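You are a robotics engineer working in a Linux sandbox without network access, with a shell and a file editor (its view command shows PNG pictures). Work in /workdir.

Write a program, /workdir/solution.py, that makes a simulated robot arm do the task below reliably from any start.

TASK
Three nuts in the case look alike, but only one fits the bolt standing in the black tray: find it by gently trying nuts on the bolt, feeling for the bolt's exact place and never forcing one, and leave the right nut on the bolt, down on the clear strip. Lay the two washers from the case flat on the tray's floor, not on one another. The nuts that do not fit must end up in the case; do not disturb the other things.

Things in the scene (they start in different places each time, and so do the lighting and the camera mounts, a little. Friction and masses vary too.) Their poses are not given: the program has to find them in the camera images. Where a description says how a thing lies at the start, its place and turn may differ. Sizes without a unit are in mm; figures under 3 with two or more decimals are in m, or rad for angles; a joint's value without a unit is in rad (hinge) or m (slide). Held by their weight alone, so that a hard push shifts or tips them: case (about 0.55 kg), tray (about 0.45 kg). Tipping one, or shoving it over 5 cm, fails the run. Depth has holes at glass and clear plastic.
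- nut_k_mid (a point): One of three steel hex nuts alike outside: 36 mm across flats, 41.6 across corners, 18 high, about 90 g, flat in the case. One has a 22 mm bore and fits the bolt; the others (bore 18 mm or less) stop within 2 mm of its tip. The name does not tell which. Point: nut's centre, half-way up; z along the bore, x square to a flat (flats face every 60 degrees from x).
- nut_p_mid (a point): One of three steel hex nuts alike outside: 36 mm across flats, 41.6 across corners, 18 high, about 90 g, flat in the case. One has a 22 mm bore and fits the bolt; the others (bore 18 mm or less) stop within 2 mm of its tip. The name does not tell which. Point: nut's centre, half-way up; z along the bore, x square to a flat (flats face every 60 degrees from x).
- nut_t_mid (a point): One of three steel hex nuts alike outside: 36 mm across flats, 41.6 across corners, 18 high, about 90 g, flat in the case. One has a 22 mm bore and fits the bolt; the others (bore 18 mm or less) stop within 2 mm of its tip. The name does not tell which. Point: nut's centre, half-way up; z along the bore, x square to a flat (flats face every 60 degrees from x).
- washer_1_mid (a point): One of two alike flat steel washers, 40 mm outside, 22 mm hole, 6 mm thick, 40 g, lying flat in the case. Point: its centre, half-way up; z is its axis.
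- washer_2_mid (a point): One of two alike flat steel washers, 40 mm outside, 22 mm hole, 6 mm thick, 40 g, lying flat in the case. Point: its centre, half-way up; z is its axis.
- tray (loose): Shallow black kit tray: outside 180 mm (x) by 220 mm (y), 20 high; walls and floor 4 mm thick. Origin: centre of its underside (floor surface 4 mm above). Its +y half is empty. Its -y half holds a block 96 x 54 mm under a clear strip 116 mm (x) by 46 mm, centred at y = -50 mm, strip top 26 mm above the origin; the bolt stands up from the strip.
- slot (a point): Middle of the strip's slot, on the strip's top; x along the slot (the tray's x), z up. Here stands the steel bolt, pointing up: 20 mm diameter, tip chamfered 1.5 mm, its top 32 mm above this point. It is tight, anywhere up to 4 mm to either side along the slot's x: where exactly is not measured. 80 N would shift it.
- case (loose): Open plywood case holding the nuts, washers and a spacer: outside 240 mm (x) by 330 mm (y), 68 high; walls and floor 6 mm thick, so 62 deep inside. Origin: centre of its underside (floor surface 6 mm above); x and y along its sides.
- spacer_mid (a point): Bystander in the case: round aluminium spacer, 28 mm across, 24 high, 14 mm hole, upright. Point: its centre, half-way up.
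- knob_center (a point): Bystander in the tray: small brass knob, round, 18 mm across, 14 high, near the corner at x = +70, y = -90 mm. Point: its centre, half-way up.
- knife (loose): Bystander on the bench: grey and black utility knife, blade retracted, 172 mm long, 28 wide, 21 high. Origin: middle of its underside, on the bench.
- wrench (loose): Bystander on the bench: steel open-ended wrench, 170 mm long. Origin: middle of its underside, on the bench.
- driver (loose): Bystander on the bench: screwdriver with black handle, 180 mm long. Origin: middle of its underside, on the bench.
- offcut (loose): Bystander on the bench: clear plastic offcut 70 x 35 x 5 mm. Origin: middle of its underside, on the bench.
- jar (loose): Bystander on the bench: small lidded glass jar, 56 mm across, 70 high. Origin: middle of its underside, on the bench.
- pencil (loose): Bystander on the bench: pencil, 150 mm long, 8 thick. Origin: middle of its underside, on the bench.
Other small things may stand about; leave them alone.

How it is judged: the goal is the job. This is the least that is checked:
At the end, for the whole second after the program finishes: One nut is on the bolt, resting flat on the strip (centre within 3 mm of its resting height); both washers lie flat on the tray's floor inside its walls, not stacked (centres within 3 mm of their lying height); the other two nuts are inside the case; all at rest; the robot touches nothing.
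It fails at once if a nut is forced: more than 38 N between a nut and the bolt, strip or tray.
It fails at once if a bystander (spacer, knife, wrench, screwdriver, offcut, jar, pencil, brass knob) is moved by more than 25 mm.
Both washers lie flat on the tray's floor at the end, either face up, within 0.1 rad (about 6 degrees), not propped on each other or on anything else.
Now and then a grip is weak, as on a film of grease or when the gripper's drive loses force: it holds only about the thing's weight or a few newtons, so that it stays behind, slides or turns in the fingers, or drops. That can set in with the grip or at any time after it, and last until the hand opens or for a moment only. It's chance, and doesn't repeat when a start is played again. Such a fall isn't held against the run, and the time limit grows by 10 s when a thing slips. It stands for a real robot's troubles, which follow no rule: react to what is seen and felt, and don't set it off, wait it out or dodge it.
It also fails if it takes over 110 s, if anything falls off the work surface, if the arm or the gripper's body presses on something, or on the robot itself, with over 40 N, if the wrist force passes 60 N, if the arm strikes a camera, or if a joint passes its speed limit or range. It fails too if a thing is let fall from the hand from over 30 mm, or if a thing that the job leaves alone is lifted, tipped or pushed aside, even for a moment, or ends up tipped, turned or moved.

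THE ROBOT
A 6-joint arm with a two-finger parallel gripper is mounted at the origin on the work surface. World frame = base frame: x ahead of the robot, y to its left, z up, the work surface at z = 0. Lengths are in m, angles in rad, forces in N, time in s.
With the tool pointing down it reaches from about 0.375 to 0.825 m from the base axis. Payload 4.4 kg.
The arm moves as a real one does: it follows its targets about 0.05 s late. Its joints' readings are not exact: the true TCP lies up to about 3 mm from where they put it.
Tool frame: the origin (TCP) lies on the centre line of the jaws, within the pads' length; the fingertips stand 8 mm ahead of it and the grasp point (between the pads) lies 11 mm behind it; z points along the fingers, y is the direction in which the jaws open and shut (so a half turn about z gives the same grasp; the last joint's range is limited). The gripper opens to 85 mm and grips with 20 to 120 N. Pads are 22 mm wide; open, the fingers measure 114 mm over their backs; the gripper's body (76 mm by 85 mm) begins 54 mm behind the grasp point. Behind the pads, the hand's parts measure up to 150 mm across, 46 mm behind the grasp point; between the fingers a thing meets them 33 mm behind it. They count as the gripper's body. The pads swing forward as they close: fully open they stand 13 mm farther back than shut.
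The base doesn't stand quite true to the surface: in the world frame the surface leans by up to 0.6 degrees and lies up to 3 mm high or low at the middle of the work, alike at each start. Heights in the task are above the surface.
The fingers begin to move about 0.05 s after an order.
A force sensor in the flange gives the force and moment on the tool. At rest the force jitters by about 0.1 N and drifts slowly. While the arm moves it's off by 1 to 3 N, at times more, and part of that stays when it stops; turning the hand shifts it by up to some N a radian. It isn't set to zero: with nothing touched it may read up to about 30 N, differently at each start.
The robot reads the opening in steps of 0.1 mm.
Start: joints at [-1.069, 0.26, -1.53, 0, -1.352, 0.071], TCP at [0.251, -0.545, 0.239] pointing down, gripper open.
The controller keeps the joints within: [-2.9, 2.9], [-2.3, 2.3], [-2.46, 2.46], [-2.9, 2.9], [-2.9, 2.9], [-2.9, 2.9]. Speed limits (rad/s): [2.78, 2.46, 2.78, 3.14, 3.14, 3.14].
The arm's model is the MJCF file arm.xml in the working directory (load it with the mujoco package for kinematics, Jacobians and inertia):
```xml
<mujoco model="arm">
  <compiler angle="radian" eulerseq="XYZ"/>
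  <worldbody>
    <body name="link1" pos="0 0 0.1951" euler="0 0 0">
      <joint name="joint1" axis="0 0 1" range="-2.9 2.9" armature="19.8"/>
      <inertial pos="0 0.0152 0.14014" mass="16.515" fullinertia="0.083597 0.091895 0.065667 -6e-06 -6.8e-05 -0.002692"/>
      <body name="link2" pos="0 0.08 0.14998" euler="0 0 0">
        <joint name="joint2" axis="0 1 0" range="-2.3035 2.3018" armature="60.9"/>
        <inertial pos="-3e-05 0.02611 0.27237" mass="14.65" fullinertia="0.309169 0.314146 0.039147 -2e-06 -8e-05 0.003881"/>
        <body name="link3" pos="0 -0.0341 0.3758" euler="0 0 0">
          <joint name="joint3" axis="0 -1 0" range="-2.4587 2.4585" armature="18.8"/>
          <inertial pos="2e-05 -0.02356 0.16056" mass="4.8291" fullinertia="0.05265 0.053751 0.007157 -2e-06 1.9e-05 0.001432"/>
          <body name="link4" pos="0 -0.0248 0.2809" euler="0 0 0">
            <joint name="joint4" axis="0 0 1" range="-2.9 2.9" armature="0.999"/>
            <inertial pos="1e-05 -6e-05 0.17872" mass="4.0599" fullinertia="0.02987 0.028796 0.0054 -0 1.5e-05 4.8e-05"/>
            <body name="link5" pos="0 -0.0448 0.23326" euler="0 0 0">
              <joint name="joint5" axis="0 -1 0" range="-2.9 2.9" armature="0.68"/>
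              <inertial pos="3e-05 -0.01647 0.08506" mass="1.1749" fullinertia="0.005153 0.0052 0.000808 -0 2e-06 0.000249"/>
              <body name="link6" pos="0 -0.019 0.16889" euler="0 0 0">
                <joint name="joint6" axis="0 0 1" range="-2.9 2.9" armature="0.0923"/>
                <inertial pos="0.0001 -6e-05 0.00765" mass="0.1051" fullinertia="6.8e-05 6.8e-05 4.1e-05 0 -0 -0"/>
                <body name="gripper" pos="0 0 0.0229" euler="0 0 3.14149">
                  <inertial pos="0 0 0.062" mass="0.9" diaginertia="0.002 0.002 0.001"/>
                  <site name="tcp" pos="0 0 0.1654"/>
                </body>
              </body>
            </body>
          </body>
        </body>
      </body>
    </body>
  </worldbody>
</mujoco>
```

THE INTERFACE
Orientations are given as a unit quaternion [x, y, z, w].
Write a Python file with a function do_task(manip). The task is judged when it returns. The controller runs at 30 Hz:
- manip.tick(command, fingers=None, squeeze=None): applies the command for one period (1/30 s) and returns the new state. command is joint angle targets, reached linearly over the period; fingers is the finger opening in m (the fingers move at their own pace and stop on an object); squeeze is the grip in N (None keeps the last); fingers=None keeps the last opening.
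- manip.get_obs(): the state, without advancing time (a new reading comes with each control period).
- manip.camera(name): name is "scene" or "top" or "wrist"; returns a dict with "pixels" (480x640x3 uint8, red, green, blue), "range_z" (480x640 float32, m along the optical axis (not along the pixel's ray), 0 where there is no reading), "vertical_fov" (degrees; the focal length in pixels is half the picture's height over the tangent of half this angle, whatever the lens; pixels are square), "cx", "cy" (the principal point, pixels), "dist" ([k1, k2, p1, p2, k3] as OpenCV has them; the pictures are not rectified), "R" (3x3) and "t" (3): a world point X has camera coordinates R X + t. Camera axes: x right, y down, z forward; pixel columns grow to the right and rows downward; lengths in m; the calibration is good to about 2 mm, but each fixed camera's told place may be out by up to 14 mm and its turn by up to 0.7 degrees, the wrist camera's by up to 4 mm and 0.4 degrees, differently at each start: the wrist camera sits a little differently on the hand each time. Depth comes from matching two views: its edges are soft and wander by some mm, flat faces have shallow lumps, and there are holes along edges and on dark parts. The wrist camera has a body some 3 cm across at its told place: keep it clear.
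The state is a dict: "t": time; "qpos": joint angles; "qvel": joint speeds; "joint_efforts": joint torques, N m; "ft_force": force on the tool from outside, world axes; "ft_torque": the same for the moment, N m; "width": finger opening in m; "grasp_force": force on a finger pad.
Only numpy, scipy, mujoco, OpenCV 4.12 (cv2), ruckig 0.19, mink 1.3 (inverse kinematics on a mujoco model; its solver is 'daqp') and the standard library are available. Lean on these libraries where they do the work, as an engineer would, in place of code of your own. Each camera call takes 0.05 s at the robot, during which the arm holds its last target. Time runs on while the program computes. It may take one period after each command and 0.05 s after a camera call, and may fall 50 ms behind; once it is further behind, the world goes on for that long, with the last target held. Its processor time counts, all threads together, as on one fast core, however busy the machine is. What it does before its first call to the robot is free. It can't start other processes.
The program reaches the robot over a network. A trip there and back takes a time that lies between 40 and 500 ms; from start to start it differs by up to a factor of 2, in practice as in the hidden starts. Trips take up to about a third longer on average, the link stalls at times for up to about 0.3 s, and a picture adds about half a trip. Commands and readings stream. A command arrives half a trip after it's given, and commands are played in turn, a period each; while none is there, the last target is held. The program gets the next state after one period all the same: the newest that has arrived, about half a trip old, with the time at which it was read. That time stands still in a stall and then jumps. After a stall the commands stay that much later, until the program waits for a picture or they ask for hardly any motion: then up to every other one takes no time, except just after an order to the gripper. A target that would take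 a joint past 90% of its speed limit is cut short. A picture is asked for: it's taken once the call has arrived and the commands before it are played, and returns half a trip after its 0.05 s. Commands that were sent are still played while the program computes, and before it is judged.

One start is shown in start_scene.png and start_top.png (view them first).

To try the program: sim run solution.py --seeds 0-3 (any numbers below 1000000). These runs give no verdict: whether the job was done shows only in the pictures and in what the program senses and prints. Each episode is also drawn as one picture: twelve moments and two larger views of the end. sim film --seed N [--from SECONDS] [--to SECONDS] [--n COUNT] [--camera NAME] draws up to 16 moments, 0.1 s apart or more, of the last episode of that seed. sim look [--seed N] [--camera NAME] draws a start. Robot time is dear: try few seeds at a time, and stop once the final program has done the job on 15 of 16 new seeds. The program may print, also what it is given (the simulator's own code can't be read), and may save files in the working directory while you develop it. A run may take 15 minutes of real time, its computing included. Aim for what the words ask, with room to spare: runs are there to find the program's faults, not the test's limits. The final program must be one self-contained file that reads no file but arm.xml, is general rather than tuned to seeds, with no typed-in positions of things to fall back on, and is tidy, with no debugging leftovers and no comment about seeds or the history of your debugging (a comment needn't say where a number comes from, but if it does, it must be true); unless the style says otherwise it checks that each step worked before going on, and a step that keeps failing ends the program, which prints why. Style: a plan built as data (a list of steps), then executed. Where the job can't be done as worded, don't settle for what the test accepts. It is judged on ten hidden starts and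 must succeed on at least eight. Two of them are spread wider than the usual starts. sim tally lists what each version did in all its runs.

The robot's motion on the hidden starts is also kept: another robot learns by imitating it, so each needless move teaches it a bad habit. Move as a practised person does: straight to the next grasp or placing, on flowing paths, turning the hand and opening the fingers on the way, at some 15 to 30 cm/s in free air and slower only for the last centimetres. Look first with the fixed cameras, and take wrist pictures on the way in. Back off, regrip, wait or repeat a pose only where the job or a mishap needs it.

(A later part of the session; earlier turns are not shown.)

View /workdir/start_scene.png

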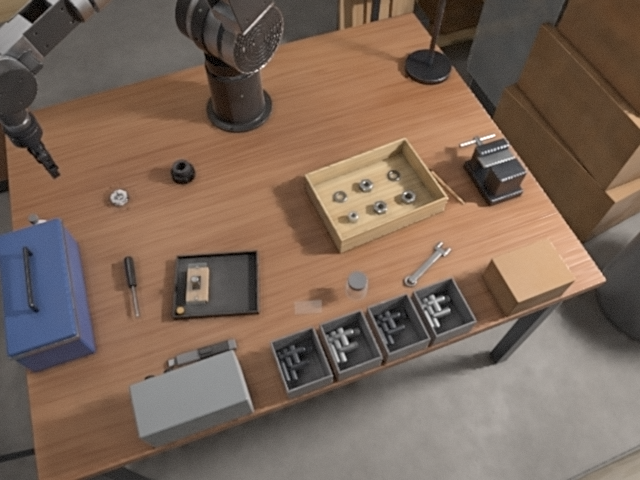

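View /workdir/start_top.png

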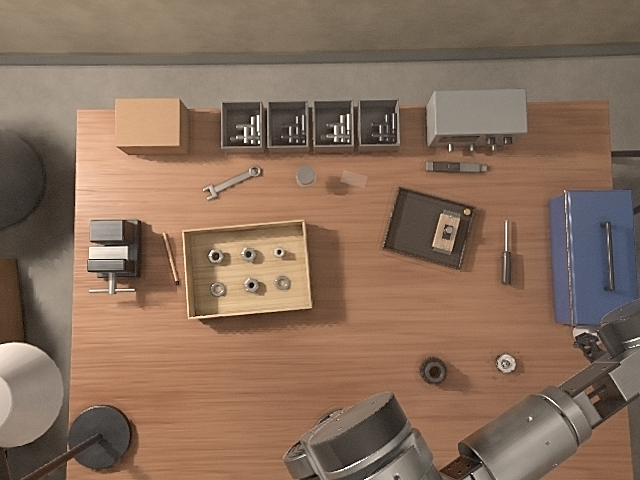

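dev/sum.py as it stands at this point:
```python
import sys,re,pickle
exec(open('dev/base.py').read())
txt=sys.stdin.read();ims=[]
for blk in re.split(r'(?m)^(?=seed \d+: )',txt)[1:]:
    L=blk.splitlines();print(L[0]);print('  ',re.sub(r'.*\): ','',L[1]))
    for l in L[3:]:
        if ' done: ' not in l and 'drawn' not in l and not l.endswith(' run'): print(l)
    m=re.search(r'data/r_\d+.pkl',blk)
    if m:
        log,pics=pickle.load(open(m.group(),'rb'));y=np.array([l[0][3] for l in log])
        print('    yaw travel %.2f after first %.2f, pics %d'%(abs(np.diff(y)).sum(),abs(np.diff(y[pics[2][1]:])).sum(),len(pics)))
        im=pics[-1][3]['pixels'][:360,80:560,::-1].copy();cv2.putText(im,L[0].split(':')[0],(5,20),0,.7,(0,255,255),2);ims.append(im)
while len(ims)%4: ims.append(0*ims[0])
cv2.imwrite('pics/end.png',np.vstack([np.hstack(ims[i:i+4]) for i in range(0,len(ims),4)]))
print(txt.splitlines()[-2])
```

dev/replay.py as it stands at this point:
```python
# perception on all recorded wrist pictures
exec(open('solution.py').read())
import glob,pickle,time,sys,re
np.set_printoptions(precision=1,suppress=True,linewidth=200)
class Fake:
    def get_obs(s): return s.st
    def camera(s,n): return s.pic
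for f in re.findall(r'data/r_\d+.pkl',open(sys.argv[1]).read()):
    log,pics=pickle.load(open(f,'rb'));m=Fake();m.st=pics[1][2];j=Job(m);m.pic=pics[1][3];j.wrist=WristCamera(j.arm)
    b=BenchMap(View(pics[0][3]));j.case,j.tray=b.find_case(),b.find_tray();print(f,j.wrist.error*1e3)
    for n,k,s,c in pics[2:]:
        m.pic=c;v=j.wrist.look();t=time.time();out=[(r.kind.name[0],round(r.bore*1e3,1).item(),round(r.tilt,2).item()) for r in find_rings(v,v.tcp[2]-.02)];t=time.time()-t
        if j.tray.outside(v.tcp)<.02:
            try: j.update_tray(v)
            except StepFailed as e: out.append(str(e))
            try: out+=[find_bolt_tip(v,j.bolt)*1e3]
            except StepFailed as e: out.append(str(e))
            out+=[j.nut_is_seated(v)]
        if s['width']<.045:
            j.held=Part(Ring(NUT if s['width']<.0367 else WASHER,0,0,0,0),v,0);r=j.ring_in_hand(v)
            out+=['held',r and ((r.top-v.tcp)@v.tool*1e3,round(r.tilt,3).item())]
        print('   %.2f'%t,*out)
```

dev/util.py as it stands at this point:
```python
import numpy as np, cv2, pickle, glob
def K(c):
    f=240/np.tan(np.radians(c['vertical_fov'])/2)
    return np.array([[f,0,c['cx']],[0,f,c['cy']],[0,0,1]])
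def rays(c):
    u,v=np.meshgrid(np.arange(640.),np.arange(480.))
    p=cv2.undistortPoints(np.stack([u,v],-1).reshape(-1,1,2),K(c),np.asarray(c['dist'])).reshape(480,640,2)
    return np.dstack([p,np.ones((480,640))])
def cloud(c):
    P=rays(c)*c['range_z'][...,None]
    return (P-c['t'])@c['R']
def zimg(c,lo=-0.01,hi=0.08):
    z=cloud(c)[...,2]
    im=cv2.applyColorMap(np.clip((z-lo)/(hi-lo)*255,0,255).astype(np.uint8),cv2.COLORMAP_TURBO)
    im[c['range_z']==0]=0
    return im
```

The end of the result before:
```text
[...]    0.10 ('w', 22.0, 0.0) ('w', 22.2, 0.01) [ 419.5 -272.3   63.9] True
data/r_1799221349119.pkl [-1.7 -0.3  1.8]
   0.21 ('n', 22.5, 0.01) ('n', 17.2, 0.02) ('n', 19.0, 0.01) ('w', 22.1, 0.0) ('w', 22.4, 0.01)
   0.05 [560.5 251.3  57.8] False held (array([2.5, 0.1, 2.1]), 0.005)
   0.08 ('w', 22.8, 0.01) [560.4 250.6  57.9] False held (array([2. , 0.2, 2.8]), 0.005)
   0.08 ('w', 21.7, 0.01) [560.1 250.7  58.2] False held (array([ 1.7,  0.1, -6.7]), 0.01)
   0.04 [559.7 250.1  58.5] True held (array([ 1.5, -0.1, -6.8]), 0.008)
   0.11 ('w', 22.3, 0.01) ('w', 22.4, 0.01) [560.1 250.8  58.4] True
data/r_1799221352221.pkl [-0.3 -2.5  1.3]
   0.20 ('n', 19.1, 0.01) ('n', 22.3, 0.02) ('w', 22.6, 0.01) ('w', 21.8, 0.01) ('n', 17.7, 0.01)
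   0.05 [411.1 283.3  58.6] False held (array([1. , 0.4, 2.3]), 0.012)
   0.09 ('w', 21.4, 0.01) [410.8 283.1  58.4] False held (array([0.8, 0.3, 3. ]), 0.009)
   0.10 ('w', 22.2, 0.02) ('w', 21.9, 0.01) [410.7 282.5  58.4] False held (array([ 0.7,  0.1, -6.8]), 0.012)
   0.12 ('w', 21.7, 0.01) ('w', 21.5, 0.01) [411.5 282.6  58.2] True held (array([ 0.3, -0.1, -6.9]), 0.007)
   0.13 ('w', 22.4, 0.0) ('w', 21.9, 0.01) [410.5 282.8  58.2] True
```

```bash
cd /workdir; cat > dev/fa.py <<'E'
def nut_to_fetch(self):
    nuts = [part for part in self.parts if part.kind is NUT and part is not self.seated]
    strays = [nut for nut in nuts if not nut.known or self.case.outside(nut.ring.top) > -CASE.wall]
    untried = [] if self.seated else [nut for nut in nuts if not nut.misfit]
    return min(strays or untried, key=lambda nut: nut.ring.bore, default=None)
Job.nut_to_fetch=nut_to_fetch
E
cat > dev/feel.py <<'E'
_fc=Job.feel_contact
def fc(self):
    s=_fc(self);print('   feel',round(self.arm.state['t'],1),s*1e3,self.arm.wrench(5)-self.arm.tare,'bore',round(self.held.ring.bore*1e3,1));return s
Job.feel_contact=fc
E
cat > dev/fb.py <<'E'
_rh=Job.ring_in_hand
def rh(self,view):
    r=_rh(self,view)
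    if r and r.kind is NUT and not getattr(self,'inj',0):
        self.inj=1;a=self.tray.origin[0]*1e4;o=.0035*np.array([np.cos(a),np.sin(a),0]);r.top=r.top-o;print('   injected nut offset',o*1e3)
    return r
Job.ring_in_hand=rh
PLAN=[s for s in PLAN if 'washer' not in s.name and 'inspect' not in s.name]
def look(job): job.update_tray(job.look_at(job.tray.origin,.15))
PLAN.insert(2,Step('tray',look))
E
cat > dev/fc.py <<'E'
_pd=Job.put_down;_tn=Job.try_nut
def lose(self,spot,z):
    part=self.held;print('   leaving',part.kind.name,'at',spot)
    self.go(np.r_[self.tray.world(*spot,z+tip_reach(part.kind.width)+part.kind.tip_gap),self.tray.yaw],speed=landing,contact=BUMP)
    self.let_go(known=False);part.ring.top=self.arm.tcp()[0];self.arm.wait(.3);raise StepFailed('injected loss')
def pd(self,view,spot):
    if self.held.kind is WASHER and WS:
        w=WS.pop(0)
        if w: lose(self,*w)
    _pd(self,view,spot)
def tn(self):
    if NS: lose(self,*NS.pop(0))
    _tn(self)
Job.put_down=pd;Job.try_nut=tn
E
cat solution.py dev/rec.py dev/feel.py dev/fa.py > dev/A.py; cat solution.py dev/rec.py dev/feel.py dev/fb.py > dev/B.py
(cat solution.py dev/rec.py dev/feel.py dev/fc.py; echo "WS=[((.080,.045),.022),None,((-.135,.03),.006)];NS=[((-.036,-.05),.032)]") > dev/C.py
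(cat solution.py dev/rec.py dev/feel.py dev/fc.py; echo "WS=[None,((.016,.044),.012)];NS=[((-.079,.085),.022)]") > dev/D.py
(sim run dev/A.py --seeds 14; sim run dev/B.py --seeds 15-16;  sim run dev/C.py --seeds 7; sim run dev/D.py --seeds 13) | tee dev/out2.txt | grep -v drawn; python dev/sum.py < dev/out2.txt >/dev/null
```

View /workdir/pics/end.png

```text
seed 14: ran (63.13 s, 0.82 s of it while the program computed)
  peaks (forces smoothed over 0.04 s; joint_speed as a share of its limit): {'wrist_N': 17.83, 'joint_speed': 0.39}
  printed:
      0.7 s  done: find the case and the tray
      3.0 s  done: find the parts in the case
      5.6 s  done: pick the first washer
     10.4 s  done: lay the first washer in the tray
     14.7 s  done: pick the second washer
     19.8 s  done: lay the second washer in the tray
     23.5 s  done: pick the first nut
       feel 28.4 [ 2.95 -5.41] [ 0.47  0.46 11.96  0.02 -0.12  0.02] bore 17.5
       feel 31.3 [-5.28  3.43] [-0.4  -0.17 19.06  0.04  0.17  0.01] bore 17.5
     31.3 s  done: try the first nut on the bolt
     35.1 s  done: put the first nut back in the case
     37.7 s  done: pick the second nut
       feel 42.6 [ -4.56 -19.88] [ 4.1  -2.57  9.91 -0.65 -0.68 -0.01] bore 18.8
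       feel 45.6 [-2.9   3.83] [-0.54  1.55 17.15  0.34  0.14 -0.  ] bore 18.8
     45.6 s  done: try the second nut on the bolt
     49.4 s  done: put the second nut back in the case
     52.1 s  done: pick the third nut
     60.2 s  done: try the third nut on the bolt
     61.6 s  done: inspect the tray
    The job is done.
    data/r_1799221651918.pkl
1 run
seed 15: ran (22.9 s, 0.44 s of it while the program computed)
  peaks (forces smoothed over 0.04 s; joint_speed as a share of its limit): {'wrist_N': 15.98, 'joint_speed': 0.28}
  printed:
      0.7 s  done: find the case and the tray
      4.3 s  done: find the parts in the case
      6.6 s  done: tray
     10.1 s  done: pick the first nut
       injected nut offset [-0.86  3.39  0.  ]
       feel 15.6 [  3.   -13.22] [ 0.56  0.32 10.75 -0.08 -0.13  0.01] bore 23.4
     21.4 s  done: try the first nut on the bolt
    The job is done.
    data/r_1799221702791.pkl
seed 16: ran (21.71 s, 0.5 s of it while the program computed)
  peaks (forces smoothed over 0.04 s; joint_speed as a share of its limit): {'wrist_N': 14.82, 'joint_speed': 0.24}
  printed:
      0.6 s  done: find the case and the tray
      2.9 s  done: find the parts in the case
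      5.2 s  done: tray
      8.8 s  done: pick the first nut
       injected nut offset [-0.15 -3.5   0.  ]
       feel 14.4 [ 4.12 14.1 ] [-0.77  4.15 14.16  0.93  0.08  0.01] bore 21.9
     20.3 s  done: try the first nut on the bolt
    The job is done.
    data/r_1799221699676.pkl
2 run
seed 7: ran (35.28 s, 0.85 s of it while the program computed)
  peaks (forces smoothed over 0.04 s; joint_speed as a share of its limit): {'wrist_N': 14.95, 'joint_speed': 0.3}
  printed:
      0.5 s  done: find the case and the tray
      3.1 s  done: find the parts in the case
      5.7 s  done: pick the first washer
       leaving washer at (0.08, 0.045)
     10.7 s  failed: lay the first washer in the tray: injected loss
     15.7 s  done: pick the first washer
     20.0 s  done: lay the first washer in the tray
     24.2 s  done: pick the first nut
     32.5 s  done: try the first nut on the bolt
     33.8 s  done: inspect the tray
    The job is done.
    data/r_1799221771293.pkl
1 run
seed 13: ran (55.86 s, 3.2 s of it while the program computed)
  peaks (forces smoothed over 0.04 s; joint_speed as a share of its limit): {'wrist_N': 16.49, 'joint_speed': 0.27}
  printed:
      0.6 s  done: find the case and the tray
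      3.2 s  done: find the parts in the case
      5.7 s  done: pick the first washer
     10.7 s  done: lay the first washer in the tray
     15.1 s  done: pick the second washer
       leaving washer at (0.016, 0.044)
     20.7 s  failed: lay the second washer in the tray: injected loss
     28.5 s  failed: pick the second washer: the lost washer is nowhere to be seen
     37.0 s  failed: pick the second washer: the lost washer is nowhere to be seen
     45.7 s  failed: pick the second washer: the lost washer is nowhere to be seen
     54.3 s  failed: pick the second washer: the lost washer is nowhere to be seen
    Giving up: could not pick the second washer: the lost washer is nowhere to be seen
    data/r_1799221874739.pkl
1 run
```

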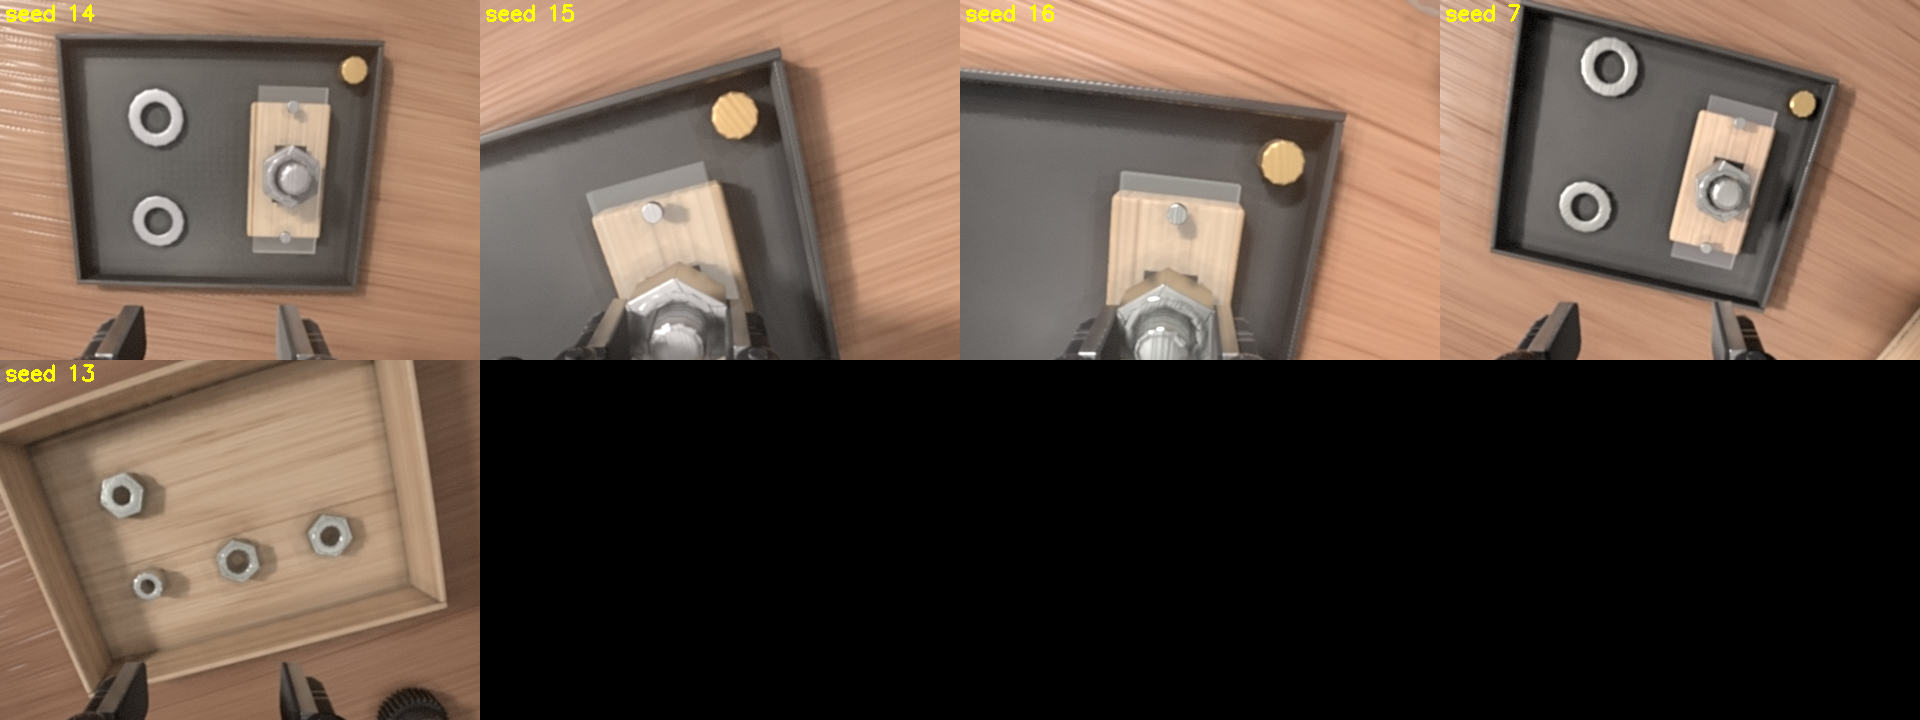

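```bash
cd /workdir; echo data/r_1799221874739.pkl > dev/o.txt; OMP_NUM_THREADS=1 python dev/replay.py dev/o.txt | head -10; python - <<'E'
import sys;sys.path.insert(0,'dev')
from util import *
log,pics=pickle.load(open('data/r_1799221874739.pkl','rb'));c=pics[5][3]
cv2.imwrite('pics/w.png',cv2.resize(np.hstack([c['pixels'][60:300,160:480,::-1],zimg(c,0,.025)[60:300,160:480]]),None,fx=2.5,fy=2.5))
E
```

View /workdir/pics/w.png

```text
data/r_1799221874739.pkl [-0.4 -2.5  1.3]
   0.19 ('n', 18.4, 0.02) ('n', 22.6, 0.02) ('w', 22.4, 0.01) ('w', 21.7, 0.02) ('n', 17.3, 0.01)
   0.05 [411.  283.2  58.5] False held (array([1. , 0.2, 2.3]), 0.011)
   0.08 ('w', 21.9, 0.01) [410.8 283.1  58.4] False held (array([0.9, 0.2, 2.7]), 0.013)
   0.08 ('w', 22.3, 0.23) [410.6 282.6  58.4] False
   0.12 ('w', 23.1, 0.24) [409.9 281.5  58.7] False
   0.11 ('w', 22.4, 0.25) [409.9 282.3  58.5] False
   0.16 ('n', 23.1, 0.01) ('w', 21.1, 0.25) ('n', 17.4, 0.01)
   0.14 ('n', 19.0, 0.01) ('n', 23.0, 0.0) ('n', 18.2, 0.01)
   0.08 ('w', 22.6, 0.24) [410.5 282.3  58.5] False
```

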